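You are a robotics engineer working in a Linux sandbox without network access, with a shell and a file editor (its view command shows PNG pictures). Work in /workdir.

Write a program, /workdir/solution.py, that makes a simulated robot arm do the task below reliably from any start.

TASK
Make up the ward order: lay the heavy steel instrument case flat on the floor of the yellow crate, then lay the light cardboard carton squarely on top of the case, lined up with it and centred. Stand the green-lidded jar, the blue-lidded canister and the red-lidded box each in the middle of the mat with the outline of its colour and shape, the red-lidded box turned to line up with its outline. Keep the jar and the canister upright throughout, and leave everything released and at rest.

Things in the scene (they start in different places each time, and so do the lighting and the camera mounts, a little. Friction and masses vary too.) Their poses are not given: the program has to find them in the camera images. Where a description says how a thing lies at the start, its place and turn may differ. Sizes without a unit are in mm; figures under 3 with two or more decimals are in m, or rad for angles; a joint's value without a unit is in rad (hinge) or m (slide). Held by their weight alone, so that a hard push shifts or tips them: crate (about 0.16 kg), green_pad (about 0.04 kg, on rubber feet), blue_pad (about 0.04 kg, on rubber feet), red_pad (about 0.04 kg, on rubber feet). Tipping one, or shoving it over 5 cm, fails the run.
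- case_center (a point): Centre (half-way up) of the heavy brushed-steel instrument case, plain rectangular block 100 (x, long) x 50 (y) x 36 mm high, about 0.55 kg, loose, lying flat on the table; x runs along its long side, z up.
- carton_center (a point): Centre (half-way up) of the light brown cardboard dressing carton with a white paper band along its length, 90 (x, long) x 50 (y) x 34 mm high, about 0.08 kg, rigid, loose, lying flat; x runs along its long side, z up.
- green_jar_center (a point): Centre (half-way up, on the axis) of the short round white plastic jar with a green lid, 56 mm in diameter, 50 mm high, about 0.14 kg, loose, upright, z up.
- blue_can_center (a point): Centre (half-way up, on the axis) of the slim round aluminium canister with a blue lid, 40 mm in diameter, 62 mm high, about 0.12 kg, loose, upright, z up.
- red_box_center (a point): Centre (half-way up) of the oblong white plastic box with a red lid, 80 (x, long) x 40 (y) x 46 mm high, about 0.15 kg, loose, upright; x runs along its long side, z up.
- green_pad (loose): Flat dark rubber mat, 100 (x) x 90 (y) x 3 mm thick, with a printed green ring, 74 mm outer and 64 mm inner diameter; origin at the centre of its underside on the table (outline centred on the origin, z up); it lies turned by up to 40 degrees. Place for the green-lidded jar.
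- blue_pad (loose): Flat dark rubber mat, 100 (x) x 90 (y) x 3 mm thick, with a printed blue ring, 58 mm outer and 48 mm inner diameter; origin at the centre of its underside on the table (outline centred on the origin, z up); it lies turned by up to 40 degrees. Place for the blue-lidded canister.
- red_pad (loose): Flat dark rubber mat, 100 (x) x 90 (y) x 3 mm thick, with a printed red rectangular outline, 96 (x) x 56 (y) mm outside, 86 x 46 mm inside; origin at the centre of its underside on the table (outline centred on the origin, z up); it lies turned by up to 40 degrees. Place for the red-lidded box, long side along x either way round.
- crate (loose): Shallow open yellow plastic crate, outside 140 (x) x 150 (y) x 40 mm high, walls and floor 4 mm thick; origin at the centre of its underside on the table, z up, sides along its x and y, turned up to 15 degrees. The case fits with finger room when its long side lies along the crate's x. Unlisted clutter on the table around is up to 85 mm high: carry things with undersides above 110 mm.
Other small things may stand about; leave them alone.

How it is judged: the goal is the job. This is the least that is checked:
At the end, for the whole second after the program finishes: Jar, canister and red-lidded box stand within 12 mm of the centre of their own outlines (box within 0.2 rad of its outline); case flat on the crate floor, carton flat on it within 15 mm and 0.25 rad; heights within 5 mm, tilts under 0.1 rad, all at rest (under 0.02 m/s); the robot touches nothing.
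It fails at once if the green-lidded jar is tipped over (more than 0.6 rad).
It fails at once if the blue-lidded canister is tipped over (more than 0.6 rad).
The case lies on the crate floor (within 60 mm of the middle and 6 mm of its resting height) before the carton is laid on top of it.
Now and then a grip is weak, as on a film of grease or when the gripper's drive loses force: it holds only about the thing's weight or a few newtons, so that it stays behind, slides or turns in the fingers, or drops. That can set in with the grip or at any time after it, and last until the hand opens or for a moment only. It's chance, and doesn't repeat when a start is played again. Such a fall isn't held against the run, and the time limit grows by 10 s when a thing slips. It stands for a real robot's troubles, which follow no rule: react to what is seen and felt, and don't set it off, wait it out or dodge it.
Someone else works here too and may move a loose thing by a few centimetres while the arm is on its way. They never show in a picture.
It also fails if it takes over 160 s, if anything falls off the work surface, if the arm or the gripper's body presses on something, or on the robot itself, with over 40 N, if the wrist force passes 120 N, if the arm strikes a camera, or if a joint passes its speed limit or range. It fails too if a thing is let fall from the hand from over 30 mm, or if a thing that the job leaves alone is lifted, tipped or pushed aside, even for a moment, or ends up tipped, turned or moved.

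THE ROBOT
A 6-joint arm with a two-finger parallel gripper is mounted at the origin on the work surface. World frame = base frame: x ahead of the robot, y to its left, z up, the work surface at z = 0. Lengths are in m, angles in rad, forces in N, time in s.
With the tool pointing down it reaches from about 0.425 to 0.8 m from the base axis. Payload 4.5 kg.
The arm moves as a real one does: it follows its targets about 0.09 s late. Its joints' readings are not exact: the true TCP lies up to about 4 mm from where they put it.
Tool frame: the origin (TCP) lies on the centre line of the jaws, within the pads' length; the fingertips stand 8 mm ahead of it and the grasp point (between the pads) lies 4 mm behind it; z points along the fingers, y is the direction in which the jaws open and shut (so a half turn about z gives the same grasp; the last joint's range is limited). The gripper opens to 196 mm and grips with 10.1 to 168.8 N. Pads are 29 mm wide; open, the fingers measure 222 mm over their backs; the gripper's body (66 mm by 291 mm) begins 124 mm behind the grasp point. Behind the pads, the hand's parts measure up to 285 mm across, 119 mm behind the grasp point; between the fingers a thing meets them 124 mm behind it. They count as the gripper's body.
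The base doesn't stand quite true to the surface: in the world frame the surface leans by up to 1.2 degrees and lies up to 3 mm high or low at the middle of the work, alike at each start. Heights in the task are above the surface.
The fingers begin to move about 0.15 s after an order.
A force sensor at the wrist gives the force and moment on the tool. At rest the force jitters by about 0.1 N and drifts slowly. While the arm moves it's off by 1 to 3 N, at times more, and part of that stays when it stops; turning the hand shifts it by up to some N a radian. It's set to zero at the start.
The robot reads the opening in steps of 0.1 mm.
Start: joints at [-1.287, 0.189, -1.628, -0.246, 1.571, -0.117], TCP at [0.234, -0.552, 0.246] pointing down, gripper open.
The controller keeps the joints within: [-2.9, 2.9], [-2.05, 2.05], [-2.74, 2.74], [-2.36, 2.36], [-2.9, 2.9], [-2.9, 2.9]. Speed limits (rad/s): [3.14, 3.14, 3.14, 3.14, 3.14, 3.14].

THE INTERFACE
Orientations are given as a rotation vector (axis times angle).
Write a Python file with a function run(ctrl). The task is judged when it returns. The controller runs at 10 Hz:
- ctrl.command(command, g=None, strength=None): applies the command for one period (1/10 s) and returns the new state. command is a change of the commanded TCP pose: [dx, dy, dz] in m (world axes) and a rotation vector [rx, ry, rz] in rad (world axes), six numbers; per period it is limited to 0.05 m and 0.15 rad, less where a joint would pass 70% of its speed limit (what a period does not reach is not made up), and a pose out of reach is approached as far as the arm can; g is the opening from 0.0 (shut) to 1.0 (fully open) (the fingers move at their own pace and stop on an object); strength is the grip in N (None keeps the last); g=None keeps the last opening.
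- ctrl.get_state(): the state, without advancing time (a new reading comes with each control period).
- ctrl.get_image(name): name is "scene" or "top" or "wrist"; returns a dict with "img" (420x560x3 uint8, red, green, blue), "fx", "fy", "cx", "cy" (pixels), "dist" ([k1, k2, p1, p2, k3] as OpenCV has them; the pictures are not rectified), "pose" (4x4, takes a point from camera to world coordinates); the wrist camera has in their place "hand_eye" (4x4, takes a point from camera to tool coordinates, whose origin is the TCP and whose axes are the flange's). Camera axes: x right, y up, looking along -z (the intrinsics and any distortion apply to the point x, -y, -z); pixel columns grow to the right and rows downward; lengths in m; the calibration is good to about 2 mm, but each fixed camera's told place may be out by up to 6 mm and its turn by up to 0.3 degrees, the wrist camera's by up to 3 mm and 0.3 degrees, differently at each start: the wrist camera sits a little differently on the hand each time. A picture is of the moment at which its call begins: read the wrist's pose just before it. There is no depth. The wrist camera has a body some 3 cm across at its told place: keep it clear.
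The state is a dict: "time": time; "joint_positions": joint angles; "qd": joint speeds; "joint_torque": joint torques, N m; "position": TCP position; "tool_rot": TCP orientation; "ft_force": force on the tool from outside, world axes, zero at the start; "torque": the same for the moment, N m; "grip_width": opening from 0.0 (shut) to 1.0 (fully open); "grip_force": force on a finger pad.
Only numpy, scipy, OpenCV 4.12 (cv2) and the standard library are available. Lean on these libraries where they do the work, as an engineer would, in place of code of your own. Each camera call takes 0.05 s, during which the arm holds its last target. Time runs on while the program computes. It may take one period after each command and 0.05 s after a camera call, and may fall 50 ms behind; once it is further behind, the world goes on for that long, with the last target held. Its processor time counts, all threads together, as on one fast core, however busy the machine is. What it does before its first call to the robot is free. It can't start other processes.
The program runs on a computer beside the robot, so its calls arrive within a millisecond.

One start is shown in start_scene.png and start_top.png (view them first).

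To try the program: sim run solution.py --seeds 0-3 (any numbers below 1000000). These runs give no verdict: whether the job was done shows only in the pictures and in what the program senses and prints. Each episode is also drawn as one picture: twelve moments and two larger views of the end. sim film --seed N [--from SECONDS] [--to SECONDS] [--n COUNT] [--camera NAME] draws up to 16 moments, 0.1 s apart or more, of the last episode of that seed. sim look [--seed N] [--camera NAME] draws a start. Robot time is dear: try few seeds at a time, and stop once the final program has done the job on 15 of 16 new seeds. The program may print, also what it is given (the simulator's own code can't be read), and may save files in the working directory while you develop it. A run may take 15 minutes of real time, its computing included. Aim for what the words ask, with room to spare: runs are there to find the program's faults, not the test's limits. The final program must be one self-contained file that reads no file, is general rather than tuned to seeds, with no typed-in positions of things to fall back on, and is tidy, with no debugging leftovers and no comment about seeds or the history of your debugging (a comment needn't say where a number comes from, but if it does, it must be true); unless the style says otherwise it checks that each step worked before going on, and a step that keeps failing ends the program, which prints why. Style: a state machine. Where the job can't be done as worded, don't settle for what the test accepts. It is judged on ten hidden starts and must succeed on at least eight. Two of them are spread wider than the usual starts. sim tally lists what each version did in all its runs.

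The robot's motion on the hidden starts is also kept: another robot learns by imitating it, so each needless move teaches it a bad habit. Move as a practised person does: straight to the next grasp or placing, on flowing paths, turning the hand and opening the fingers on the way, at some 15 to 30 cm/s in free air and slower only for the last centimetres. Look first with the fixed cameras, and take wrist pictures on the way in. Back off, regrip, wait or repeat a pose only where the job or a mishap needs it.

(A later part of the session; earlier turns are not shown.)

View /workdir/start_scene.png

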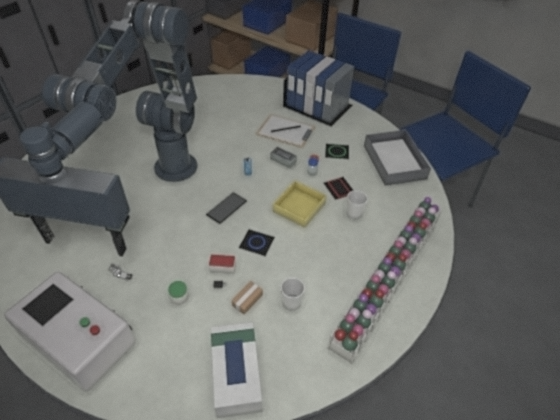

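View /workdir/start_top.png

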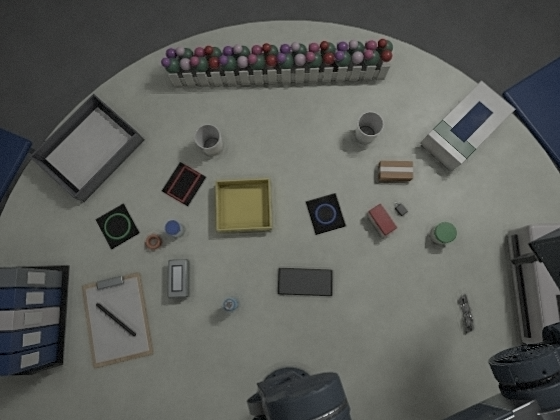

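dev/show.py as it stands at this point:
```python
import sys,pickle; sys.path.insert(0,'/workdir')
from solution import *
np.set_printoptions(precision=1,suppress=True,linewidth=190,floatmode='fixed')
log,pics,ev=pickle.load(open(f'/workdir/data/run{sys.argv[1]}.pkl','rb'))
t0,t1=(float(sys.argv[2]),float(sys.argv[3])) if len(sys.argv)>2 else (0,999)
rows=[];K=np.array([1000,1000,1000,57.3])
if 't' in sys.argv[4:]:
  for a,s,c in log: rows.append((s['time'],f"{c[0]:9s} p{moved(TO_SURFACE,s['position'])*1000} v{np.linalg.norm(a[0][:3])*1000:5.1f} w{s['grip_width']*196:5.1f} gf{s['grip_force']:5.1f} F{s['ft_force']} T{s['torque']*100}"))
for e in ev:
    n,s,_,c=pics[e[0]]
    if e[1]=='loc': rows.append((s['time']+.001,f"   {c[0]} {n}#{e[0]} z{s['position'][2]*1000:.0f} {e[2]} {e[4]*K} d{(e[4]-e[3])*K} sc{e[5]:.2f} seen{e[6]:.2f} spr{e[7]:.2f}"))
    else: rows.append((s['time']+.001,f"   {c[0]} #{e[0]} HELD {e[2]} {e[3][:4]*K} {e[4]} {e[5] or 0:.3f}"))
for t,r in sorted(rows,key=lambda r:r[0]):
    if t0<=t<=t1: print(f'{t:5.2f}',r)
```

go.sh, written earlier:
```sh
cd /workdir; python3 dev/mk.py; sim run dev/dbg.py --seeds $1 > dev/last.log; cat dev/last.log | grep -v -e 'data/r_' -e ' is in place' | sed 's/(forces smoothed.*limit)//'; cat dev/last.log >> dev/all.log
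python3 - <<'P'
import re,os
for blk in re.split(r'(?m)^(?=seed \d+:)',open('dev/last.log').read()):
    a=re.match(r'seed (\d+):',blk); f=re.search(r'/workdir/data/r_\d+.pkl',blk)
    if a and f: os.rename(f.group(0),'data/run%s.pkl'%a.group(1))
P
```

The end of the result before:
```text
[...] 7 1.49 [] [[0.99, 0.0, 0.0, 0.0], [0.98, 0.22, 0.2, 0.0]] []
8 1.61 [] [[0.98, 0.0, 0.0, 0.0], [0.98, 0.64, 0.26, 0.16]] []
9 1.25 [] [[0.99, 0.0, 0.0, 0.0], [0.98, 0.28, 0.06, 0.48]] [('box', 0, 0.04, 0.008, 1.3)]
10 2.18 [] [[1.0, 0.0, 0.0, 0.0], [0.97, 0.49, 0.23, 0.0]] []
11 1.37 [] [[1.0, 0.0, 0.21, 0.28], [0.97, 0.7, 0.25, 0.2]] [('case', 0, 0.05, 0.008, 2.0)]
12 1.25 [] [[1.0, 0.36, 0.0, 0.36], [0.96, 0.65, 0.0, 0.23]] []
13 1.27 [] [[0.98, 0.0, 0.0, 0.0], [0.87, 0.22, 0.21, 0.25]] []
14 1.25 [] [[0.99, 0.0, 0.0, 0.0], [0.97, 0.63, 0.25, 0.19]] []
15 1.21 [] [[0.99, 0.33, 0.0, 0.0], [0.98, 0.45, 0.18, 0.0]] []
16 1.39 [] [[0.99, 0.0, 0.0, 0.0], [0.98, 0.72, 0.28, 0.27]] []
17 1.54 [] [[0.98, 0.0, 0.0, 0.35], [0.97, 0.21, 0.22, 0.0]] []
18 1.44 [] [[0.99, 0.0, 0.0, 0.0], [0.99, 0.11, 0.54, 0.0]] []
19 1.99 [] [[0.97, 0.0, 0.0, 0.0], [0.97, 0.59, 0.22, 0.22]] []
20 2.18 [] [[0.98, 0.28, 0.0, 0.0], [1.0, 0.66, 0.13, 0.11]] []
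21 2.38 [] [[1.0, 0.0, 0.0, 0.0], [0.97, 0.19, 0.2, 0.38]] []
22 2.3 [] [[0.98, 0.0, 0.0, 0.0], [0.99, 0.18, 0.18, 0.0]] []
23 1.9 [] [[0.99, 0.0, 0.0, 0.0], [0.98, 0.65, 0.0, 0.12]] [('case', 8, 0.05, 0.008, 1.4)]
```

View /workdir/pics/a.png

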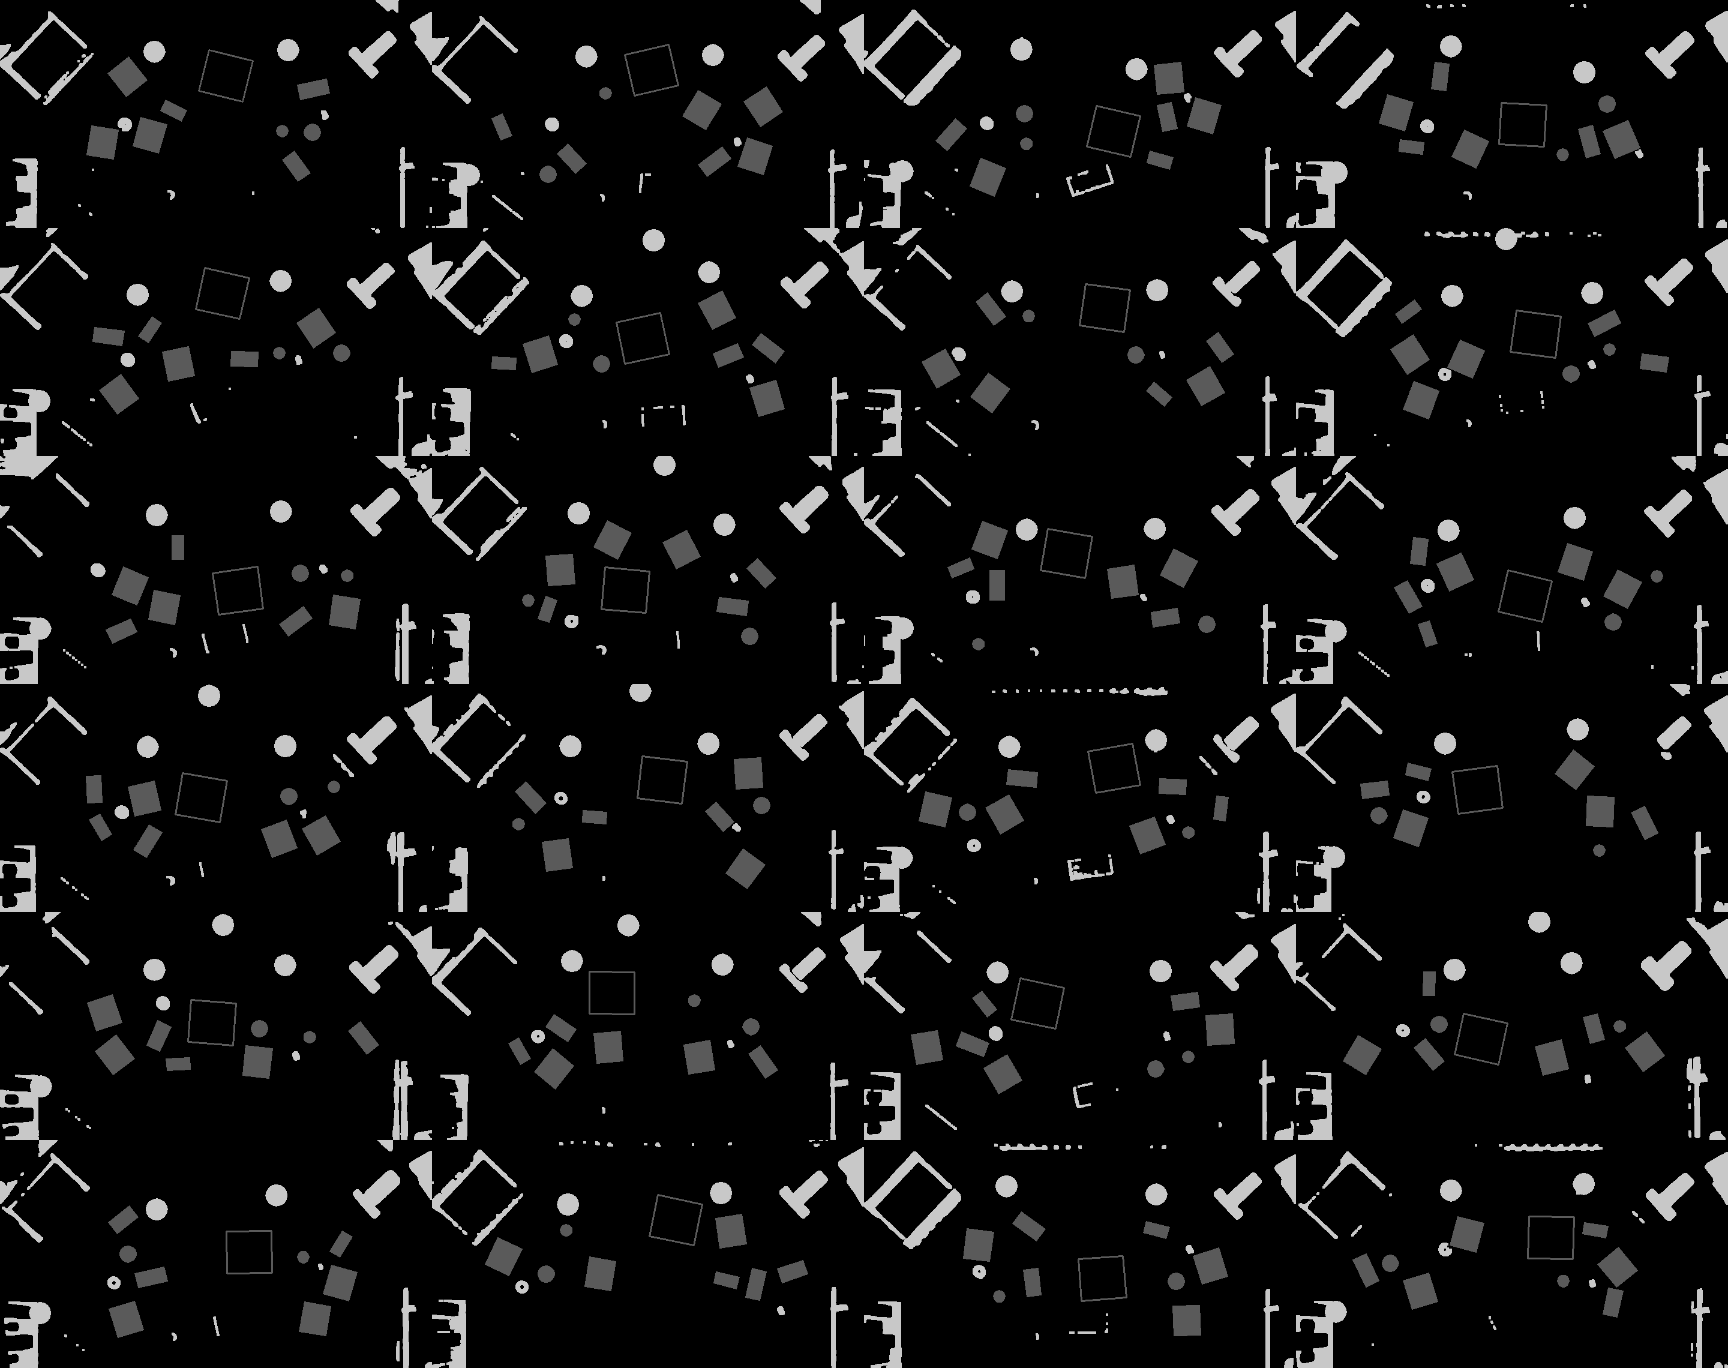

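```bash
cd /workdir; bash dev/go.sh 11,13-19 | grep -v drawn
```

```text
seed 11: ran (40.53 s, 0.53 s of it while the program computed)
  peaks : {'wrist_N': 14.8, 'joint_speed': 0.36}
  printed:
     10.9 s  the grip on the case is weak
     19.3 s  the grip on the carton is weak
     39.1 s  the order is made up
seed 13: ran (41.23 s, 0.83 s of it while the program computed)
  peaks : {'wrist_N': 21.83, 'joint_speed': 0.5}; upsets: ['green_jar was moved 32 mm at 1.6 s']
  printed:
     39.7 s  the order is made up
seed 14: ran (41.58 s, 0.88 s of it while the program computed)
  peaks : {'wrist_N': 9.78, 'joint_speed': 0.49}
  printed:
     35.6 s  the carton is not yet in its place
     40.1 s  the order is made up
seed 15: ran (37.62 s, 0.82 s of it while the program computed)
  peaks : {'wrist_N': 11.43, 'joint_speed': 0.49}
  printed:
     17.5 s  the grip on the jar is weak
     36.1 s  the order is made up
seed 16: ran (36.09 s, 0.74 s of it while the program computed)
  peaks : {'wrist_N': 18.79, 'joint_speed': 0.56}; upsets: ['green_jar was moved 20 mm at 4.4 s']
  printed:
     34.5 s  the order is made up
seed 17: ran (43.58 s, 1.07 s of it while the program computed)
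  peaks : {'wrist_N': 16.68, 'joint_speed': 0.51}
  printed:
     29.6 s  the box is not yet in its place
     31.8 s  the grip on the box is weak
     33.9 s  the grip on the box is weak
     36.0 s  the grip on the box is weak
     38.1 s  the grip on the box is weak
     40.2 s  the grip on the box is weak
     42.3 s  the grip on the box is weak
     42.3 s  giving up: failed 5 times to get a firm grip on the box
seed 18: ran (37.89 s, 1.04 s of it while the program computed)
  peaks : {'wrist_N': 14.42, 'joint_speed': 0.51}; upsets: ['green_jar was moved 35 mm at 2.2 s']
  printed:
     36.4 s  the order is made up
seed 19: ran (36.55 s, 0.7 s of it while the program computed)
  peaks : {'wrist_N': 9.66, 'joint_speed': 0.54}
  printed:
     23.0 s  the box is not yet in its place
     25.1 s  the grip on the box is weak
     27.2 s  the grip on the box is weak
     29.2 s  the grip on the box is weak
     31.2 s  the grip on the box is weak
     33.2 s  the grip on the box is weak
     35.2 s  the grip on the box is weak
     35.2 s  giving up: failed 5 times to get a firm grip on the box
8 run
```

```bash
cd /workdir; python3 dev/show.py 17 26 33 | cut -c1-140; python3 dev/show.py 17 31 32.6 t | cut -c1-140; echo; python3 dev/show.py 19 20 26; echo; python3 dev/show.py 14 32 41; python3 dev/show.py 11 10.4 12.4 t| cut -c1-120
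```

```text
26.48    carry #46 HELD box [ -0.8   0.2 -22.8  -0.1] sag 0.0 False ref 0.84 0.000
26.83    carry #47 HELD box [ -0.8   0.2 -22.8  -0.1] sag 0.0 False ref 0.84 0.000
26.83    carry wrist#47 z146 red mat [463.6 119.8  -0.0   3.9] d[-4.6 -0.3  0.0 -0.9] sc1.00 seen0.56 spr0.25
27.18    carry #48 HELD box [ -0.8   0.2 -22.8  -0.1] sag 0.0 False ref 0.84 0.000
27.18    carry wrist#48 z147 red mat [464.9 120.6  -0.0   3.9] d[ 1.3  0.8 -0.0 -0.1] sc1.00 seen0.81 spr0.23
27.53    carry #49 HELD box [ -0.8   0.2 -22.8  -0.1] sag 0.0 False ref 0.84 0.000
27.53    carry wrist#49 z143 red mat [465.9 121.0  -0.0   4.0] d[ 1.0  0.4 -0.0  0.1] sc1.00 seen0.51 spr0.24
27.88    carry #50 HELD box [ -0.8   0.2 -22.8  -0.1] sag 0.0 False ref 0.84 0.000
27.88    carry wrist#50 z97 red mat [466.2 121.5  -0.0   3.8] d[ 0.3  0.5 -0.0 -0.1] sc1.00 seen0.33 spr0.35
29.63    release wrist#51 z80 box [478.4 123.6   3.0   4.3] d[11.7  1.9  0.0  0.4] sc0.78 seen1.00 spr0.34
29.63    release wrist#51 z80 red mat [466.7 121.6  -0.0   3.9] d[ 0.5  0.0 -0.0  0.1] sc1.00 seen0.17 spr0.50
29.98    approach wrist#52 z127 box [466.5 122.3   3.0   4.1] d[-11.9  -1.3   0.0  -0.1] sc0.83 seen1.00 spr0.25
29.98    approach wrist#52 z127 carton [534.0 280.6  -0.0  54.9] d[ 1.9  1.5 -0.0 -0.1] sc0.87 seen1.00 spr0.28
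30.33    approach wrist#53 z119 box [477.9 124.0   3.0   4.2] d[11.4  1.7  0.0  0.0] sc0.77 seen1.00 spr0.34
31.63    carry #55 HELD box [  4.1   0.2 -42.3  -0.1] sag 19.7 True ref 0.78 0.000
31.63    carry wrist#55 z41 red mat [466.3 122.0  -0.0   3.9] d[ 0.1  0.5 -0.0  0.0] sc1.00 seen0.12 spr0.58
31.07 grip      p[477.8 124.1  26.2] v  0.8 w 60.0 gf  0.0 F[ 0.3 -0.6 -0.5] T[ 1.6 -2.7  0.4]
31.18 grip      p[477.9 124.1  25.7] v  0.0 w 55.1 gf  0.0 F[-0.1 -0.3 -0.3] T[ 2.9 -2.9 -0.0]
31.27 grip      p[477.9 124.1  25.7] v  0.0 w 39.9 gf 20.0 F[0.0 0.0 0.1] T[15.2 -7.8 -0.4]
31.43 carry     p[477.5 124.0  25.7] v  2.6 w 39.9 gf 20.0 F[ 0.3 -0.2 -2.1] T[  3.6 -10.9  -0.9]
31.52 carry     p[476.3 123.8  28.6] v  7.7 w 39.9 gf 20.0 F[-0.8 -0.7 -2.3] T[-0.3 -0.6 -0.8]
31.62 carry     p[476.6 123.8  38.4] v 15.3 w 39.9 gf 20.0 F[-0.8 -0.7 -2.3] T[-0.2 -6.1 -0.6]
31.63    carry #55 HELD box [  4.1   0.2 -42.3  -0.1] sag 19.7 True ref 0.78 0.000
31.63    carry wrist#55 z41 red mat [466.3 122.0  -0.0   3.9] d[ 0.1  0.5 -0.0  0.0] sc1.00 seen0.12 spr0.58
31.77 carry     p[476.9 123.9  56.0] v 20.4 w 39.9 gf 20.0 F[-0.9 -0.9 -4.0] T[ 1.1 -1.8 -0.4]
31.88 put_back  p[479.1 124.2  66.0] v 15.5 w 39.9 gf 20.0 F[-0.0 -0.3  5.9] T[  2.7 -13.2  -1.1]
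31.98 put_back  p[478.1 124.1  57.2] v  1.3 w 39.9 gf 20.0 F[-1.0  0.1 -4.0] T[-0.2  1.9 -0.4]
32.08 put_back  p[477.7 124.1  53.9] v  2.7 w 39.9 gf 20.0 F[-0.4 -0.4 -1.1] T[ 1.8 -5.4 -1.1]
32.17 put_back  p[478.0 124.1  51.2] v  3.6 w 39.9 gf 20.0 F[-0.3 -0.6 -1.1] T[ 0.9 -7.6 -1.1]
32.27 put_back  p[478.0 124.2  47.5] v  4.0 w 39.9 gf 20.0 F[ 0.1 -0.4 -1.3] T[ 1.2 -4.9 -0.4]
32.38 put_back  p[477.8 124.2  43.4] v  4.0 w 39.9 gf 20.0 F[-0.4 -0.2 -1.3] T[ 1.3 -6.2  0.0]
32.48 put_back  p[477.8 124.2  39.3] v  4.0 w 39.9 gf 20.0 F[-0.2 -0.4 -0.2] T[-0.1 -5.3 -0.2]
32.58 put_back  p[477.8 124.2  35.3] v  3.8 w 39.9 gf 20.0 F[-0.4 -0.7 -1.1] T[ 1.3 -4.8 -0.2]

20.40    carry #36 HELD box [ -1.4   1.0 -22.7   0.2] sag 0.0 False ref 0.91 0.000
20.40    carry wrist#36 z148 red mat [ 413.4 -144.3   -0.0   14.5] d[-6.0 -2.0  0.0 -0.0] sc0.00 seen0.04 sprinf
20.75    carry #37 HELD box [ -1.4   1.0 -22.7   0.2] sag 0.0 False ref 0.91 0.000
20.75    carry wrist#37 z149 red mat [ 418.3 -145.1   -0.0   13.7] d[-1.0 -2.9 -0.0 -0.8] sc0.91 seen0.36 spr0.30
21.10    carry #38 HELD box [ -1.4   1.0 -22.7   0.2] sag 0.0 False ref 0.91 0.000
21.10    carry wrist#38 z136 red mat [ 415.4 -141.4   -0.0   13.0] d[-3.0  3.7 -0.0 -0.7] sc1.00 seen0.19 spr0.45
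21.45    carry #39 HELD box [ -1.4   1.0 -22.7   0.2] sag 0.0 False ref 0.91 0.000
21.45    carry wrist#39 z78 red mat [ 416.2 -140.3   -0.0   13.3] d[-2.2  4.8 -0.0 -0.4] sc1.00 seen0.25 spr0.35
23.00    release wrist#40 z82 box [ 415.4 -148.2    3.0   12.8] d[-3.3 -2.8  0.0 -0.9] sc0.85 seen0.57 spr0.36
23.00    release wrist#40 z82 red mat [ 415.3 -140.3   -0.0   13.2] d[-3.1  4.8  0.0 -0.5] sc1.00 seen0.26 spr0.33
23.35    approach wrist#41 z129 box [ 427.1 -145.8    3.0   13.0] d[11.7  2.4  0.0  0.2] sc0.74 seen1.00 spr0.35
23.35    approach wrist#41 z129 carton [ 509.7 -283.9    0.0   14.6] d[-5.9 -1.1 -0.0 -1.4] sc0.99 seen1.00 spr0.25
23.70    approach wrist#42 z121 box [ 428.4 -145.8    3.0   12.8] d[ 1.4  0.0  0.0 -0.3] sc0.74 seen1.00 spr0.34
25.00    carry #44 HELD box [  4.4   1.0 -37.7   0.0] sag 15.3 True ref 0.78 0.000
25.00    carry wrist#44 z42 red mat [ 432.8 -136.3    0.0   13.4] d[17.5  4.0  0.0  0.2] sc0.38 seen0.24 spr1.38

32.24    carry #61 HELD carton [ -0.3  -0.6 -18.7 180.1] sag 0.0 False ref 0.94 0.000
32.24    carry wrist#61 z131 case [ 564.3 -184.5    4.0  -16.2] d[-60.0 -60.0   0.0 -25.8] sc0.00 seen0.00 sprinf
32.24    carry wrist#61 z131 crate [ 682.1 -180.7    0.0    9.4] d[ 56.0 -58.0   0.0  -0.0] sc0.00 seen0.03 sprinf
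32.59    carry #62 HELD carton [ -0.3  -0.6 -18.7 180.1] sag 0.0 False ref 0.94 0.000
32.59    carry wrist#62 z144 case [ 668.9 -184.9    4.0    9.9] d[ 44.6 -60.3   0.0   0.3] sc0.24 seen0.27 spr0.84
32.59    carry wrist#62 z144 crate [ 638.0 -120.1    0.0    9.2] d[11.9  2.6  0.0 -0.1] sc1.00 seen0.08 spr1000.00
32.94    carry #63 HELD carton [ -0.3  -0.6 -18.7 180.1] sag 0.0 False ref 0.94 0.000
32.94    carry wrist#63 z144 case [ 661.6 -171.6    4.0   10.1] d[ 37.3 -47.0   0.0   0.5] sc0.54 seen0.70 spr0.35
32.94    carry wrist#63 z144 crate [ 626.9 -122.6    0.0    9.5] d[ 0.7  0.1 -0.0  0.1] sc1.00 seen0.30 spr0.35
33.29    carry #64 HELD carton [ -0.3  -0.6 -18.7 180.1] sag 0.0 False ref 0.94 0.000
33.29    carry wrist#64 z143 case [ 624.4 -123.5    4.0    9.7] d[ 0.1  1.1 -0.0  0.0] sc0.99 seen0.53 spr0.28
33.64    carry #65 HELD carton [ -0.3  -0.6 -18.7 180.1] sag 0.0 False ref 0.94 0.000
33.64    carry wrist#65 z143 case [ 664.6 -173.2    4.0    9.3] d[ 40.2 -49.7   0.0  -0.4] sc0.45 seen0.69 spr0.34
33.64    carry wrist#65 z143 crate [ 625.8 -123.6    0.0    9.4] d[-1.0 -1.0  0.0 -0.1] sc1.00 seen0.61 spr0.25
33.99    carry #66 HELD carton [ -0.3  -0.6 -18.7 180.1] sag 0.0 False ref 0.94 0.000
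33.99    carry wrist#66 z116 case [ 665.0 -173.8    4.0    9.6] d[ 40.6 -50.3  -0.0  -0.1] sc0.40 seen0.88 spr0.33
33.99    carry wrist#66 z116 crate [ 624.8 -123.8    0.0    9.4] d[-1.1 -0.2  0.0 -0.0] sc1.00 seen0.62 spr0.25
35.64    release wrist#67 z91 carton [ 637.5 -122.2   40.0  189.5] d[12.4  1.6 -0.0 -0.2] sc0.83 seen0.95 spr0.32
35.64    release wrist#67 z91 case [652.4 -97.5   4.0   1.1] d[28.0 26.0  0.0 -8.6] sc0.00 seen0.18 sprinf
35.99    approach wrist#68 z134 carton [ 628.5 -123.6   40.0  189.6] d[-9.0 -1.4 -0.0  0.1] sc0.90 seen1.00 spr0.32
36.34    approach wrist#69 z119 carton [ 628.6 -123.5   40.0  189.5] d[ 0.1  0.1 -0.0 -0.1] sc0.99 seen0.87 spr0.36
37.54    carry #71 HELD carton [ -0.3  -1.0 -18.5 180.1] sag 0.0 False ref 0.94 0.000
37.54    carry wrist#71 z89 case [ 664.8 -173.7    4.0    9.4] d[ 40.4 -50.3   0.0  -0.3] sc0.41 seen0.85 spr0.33
37.54    carry wrist#71 z89 crate [ 624.3 -124.0    0.0    9.5] d[-0.5 -0.2  0.0  0.1] sc1.00 seen0.59 spr0.25
37.89    carry #72 HELD carton [ -0.3  -1.0 -18.5 180.1] sag 0.0 False ref 0.94 0.000
37.89    carry wrist#72 z124 case [ 654.2 -161.8    4.0    9.5] d[ 29.8 -38.3  -0.0  -0.2] sc0.60 seen0.59 spr0.34
37.89    carry wrist#72 z124 crate [ 624.6 -123.9    0.0    9.4] d[ 0.4  0.1  0.0 -0.0] sc1.00 seen0.61 spr0.25
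39.64    release wrist#73 z91 carton [ 628.7 -123.2   40.0  189.4] d[ 3.3  0.6 -0.0 -0.3] sc0.99 seen0.80 spr0.36
39.64    release wrist#73 z91 case [ 655.0 -114.4    4.0    9.2] d[30.6  9.1 -0.0 -0.5] sc0.44 seen0.31 spr0.91
40.14    inspect scene#75 z145 jar [474.8 252.5   3.0   0.0] d[-2.9 10.5 -0.0  0.0] sc0.93 seen1.00 spr0.22
40.14    inspect scene#75 z145 green mat [474.8 250.8  -0.0  30.0] d[-3.2  8.8 -0.0  1.1] sc1.00 seen0.35 spr0.29
40.14    inspect scene#75 z145 jar [516.8 225.6   3.0   0.0] d[ 39.2 -16.3   0.0   0.0] sc0.00 seen0.00 sprinf
40.14    inspect scene#75 z145 green mat [504.6 258.6  -0.0  20.4] d[26.6 16.6  0.0 -8.6] sc0.00 seen0.17 sprinf
40.14    inspect scene#75 z145 box [493.0 480.3   3.0 -11.4] d[-4.1  8.4  0.0  1.8] sc1.00 seen1.00 spr0.25
40.14    inspect scene#75 z145 red mat [491.2 481.2  -0.0 -11.9] d[-5.0  9.6 -0.0  1.6] sc1.00 seen0.18 spr0.50
40.14    inspect scene#75 z145 box [489.4 485.1   3.0 -13.3] d[-7.7 13.1 -0.0 -0.1] sc1.00 seen1.00 spr0.25
40.14    inspect scene#75 z145 red mat [489.8 486.9  -0.0 -13.5] d[-6.5 15.3 -0.0 -0.0] sc1.00 seen0.18 spr0.50
40.14    inspect scene#75 z145 canister [ 361.9 -224.8    3.0    0.0] d[-40.8   9.1   0.0   0.0] sc0.00 seen1.00 sprinf
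40.14    inspect scene#75 z145 blue mat [ 464.4 -224.3   -0.0   -3.2] d[ 61.5   7.8   0.0 -22.4] sc0.37 seen1.00 spr0.28
40.14    inspect scene#75 z145 canister [ 402.6 -226.7    3.0    0.0] d[-0.1  7.2 -0.0  0.0] sc1.00 seen1.00 spr0.20
40.14    inspect scene#75 z145 blue mat [ 401.8 -223.5   -0.0   20.3] d[-1.1  8.5 -0.0  1.1] sc1.00 seen0.33 spr0.30
10.43 grip      p[447.8 341.0  19.9] v  1.1 w 66.0 gf  0.0 F[ 0.4  0.8 -0.3] T[ 0.8 -1.4 -0.2]
10.53 grip      p[447.8 341.0  18.9] v  0.0 w 61.1 gf  0.0 F[ 0.7  0.7 -0.3] T[ 0.6 -2.1 -0.1]
10.63 grip      p[447.7 341.1  18.8] v  0.0 w 49.7 gf 45.0 F[ 0.0 -0.7  2.0] T[-30.5  18.4  -0.6]
10.78 carry     p[447.5 341.0  18.7] v  2.6 w 49.7 gf 45.0 F[ 1.3  0.9 -2.1] T[ 10.9 -30.8  -0.3]
10.88 carry     p[445.9 340.0  20.9] v  7.7 w 49.7 gf 30.1 F[-0.3 -0.1 -4.9] T[-4.2 -1.1 -0.3]
10.98 put_back  p[447.3 340.9  25.1] v  7.6 w 49.7 gf 29.9 F[-1.6 -1.3  3.5] T[-33.3  39.3  -3.2]
11.08 put_back  p[448.7 341.7  22.6] v  0.5 w 49.7 gf 29.9 F[0.4 0.3 2.7] T[ 3.1 -7.3 -0.7]
11.18 put_back  p[448.4 341.5  21.2] v  0.7 w 49.7 gf 29.9 F[0.1 0.9 3.0] T[ 6.0 -7.2  0.5]
11.28 put_back  p[448.3 341.4  20.3] v  0.5 w 49.7 gf 29.9 F[0.9 0.5 3.1] T[  9.5 -10.6  -1.8]
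11.38 put_back  p[448.1 341.3  19.9] v  1.3 w 49.7 gf 29.9 F[1.5 1.3 2.6] T[ 23.8 -26.4  -0.8]
11.48 put_back  p[447.5 340.9  19.6] v  0.0 w 54.5 gf  0.0 F[ 0.4  0.0 -0.2] T[-0.7 -0.9 -1.0]
11.58 grip      p[447.3 340.8  19.5] v  0.0 w 61.1 gf  0.0 F[0.8 0.0 0.0] T[ 1.3 -2.9 -0.7]
11.68 grip      p[447.4 340.8  19.8] v  0.0 w 57.0 gf  0.0 F[1.1 0.1 0.1] T[ 1.9 -3.5 -1.1]
11.78 grip      p[447.4 340.8  19.9] v  0.0 w 49.7 gf 45.0 F[ 1.2  0.3 -1.8] T[  4.4 -17.8   0.5]
11.93 carry     p[446.9 340.5  20.3] v  2.6 w 49.7 gf 45.0 F[ 0.7  0.2 -5.0] T[ 0.5 -2.5  0.1]
12.03 carry     p[446.2 340.1  23.7] v  7.7 w 49.7 gf 45.0 F[ 0.1  0.5 -5.4] T[-3.7  3.4  0.1]
12.13 carry     p[446.5 340.3  33.7] v 15.3 w 49.7 gf 45.0 F[ 0.8  0.7 -5.0] T[ 0.8 -1.8 -0.4]
12.13    carry #20 HELD case [  0.8  -1.7 -19.9   0.0] sag 0.0 False ref 0.98 0.000
12.28 carry     p[447.0 340.5  51.4] v 20.4 w 49.7 gf 45.0 F[-0.1 -0.6 -7.9] T[-3.9  2.1  0.0]
12.38 carry     p[446.8 340.4  70.9] v 23.0 w 49.7 gf 45.0 F[-0.2  0.0 -5.2] T[ 2.1 -5.2 -0.8]
```

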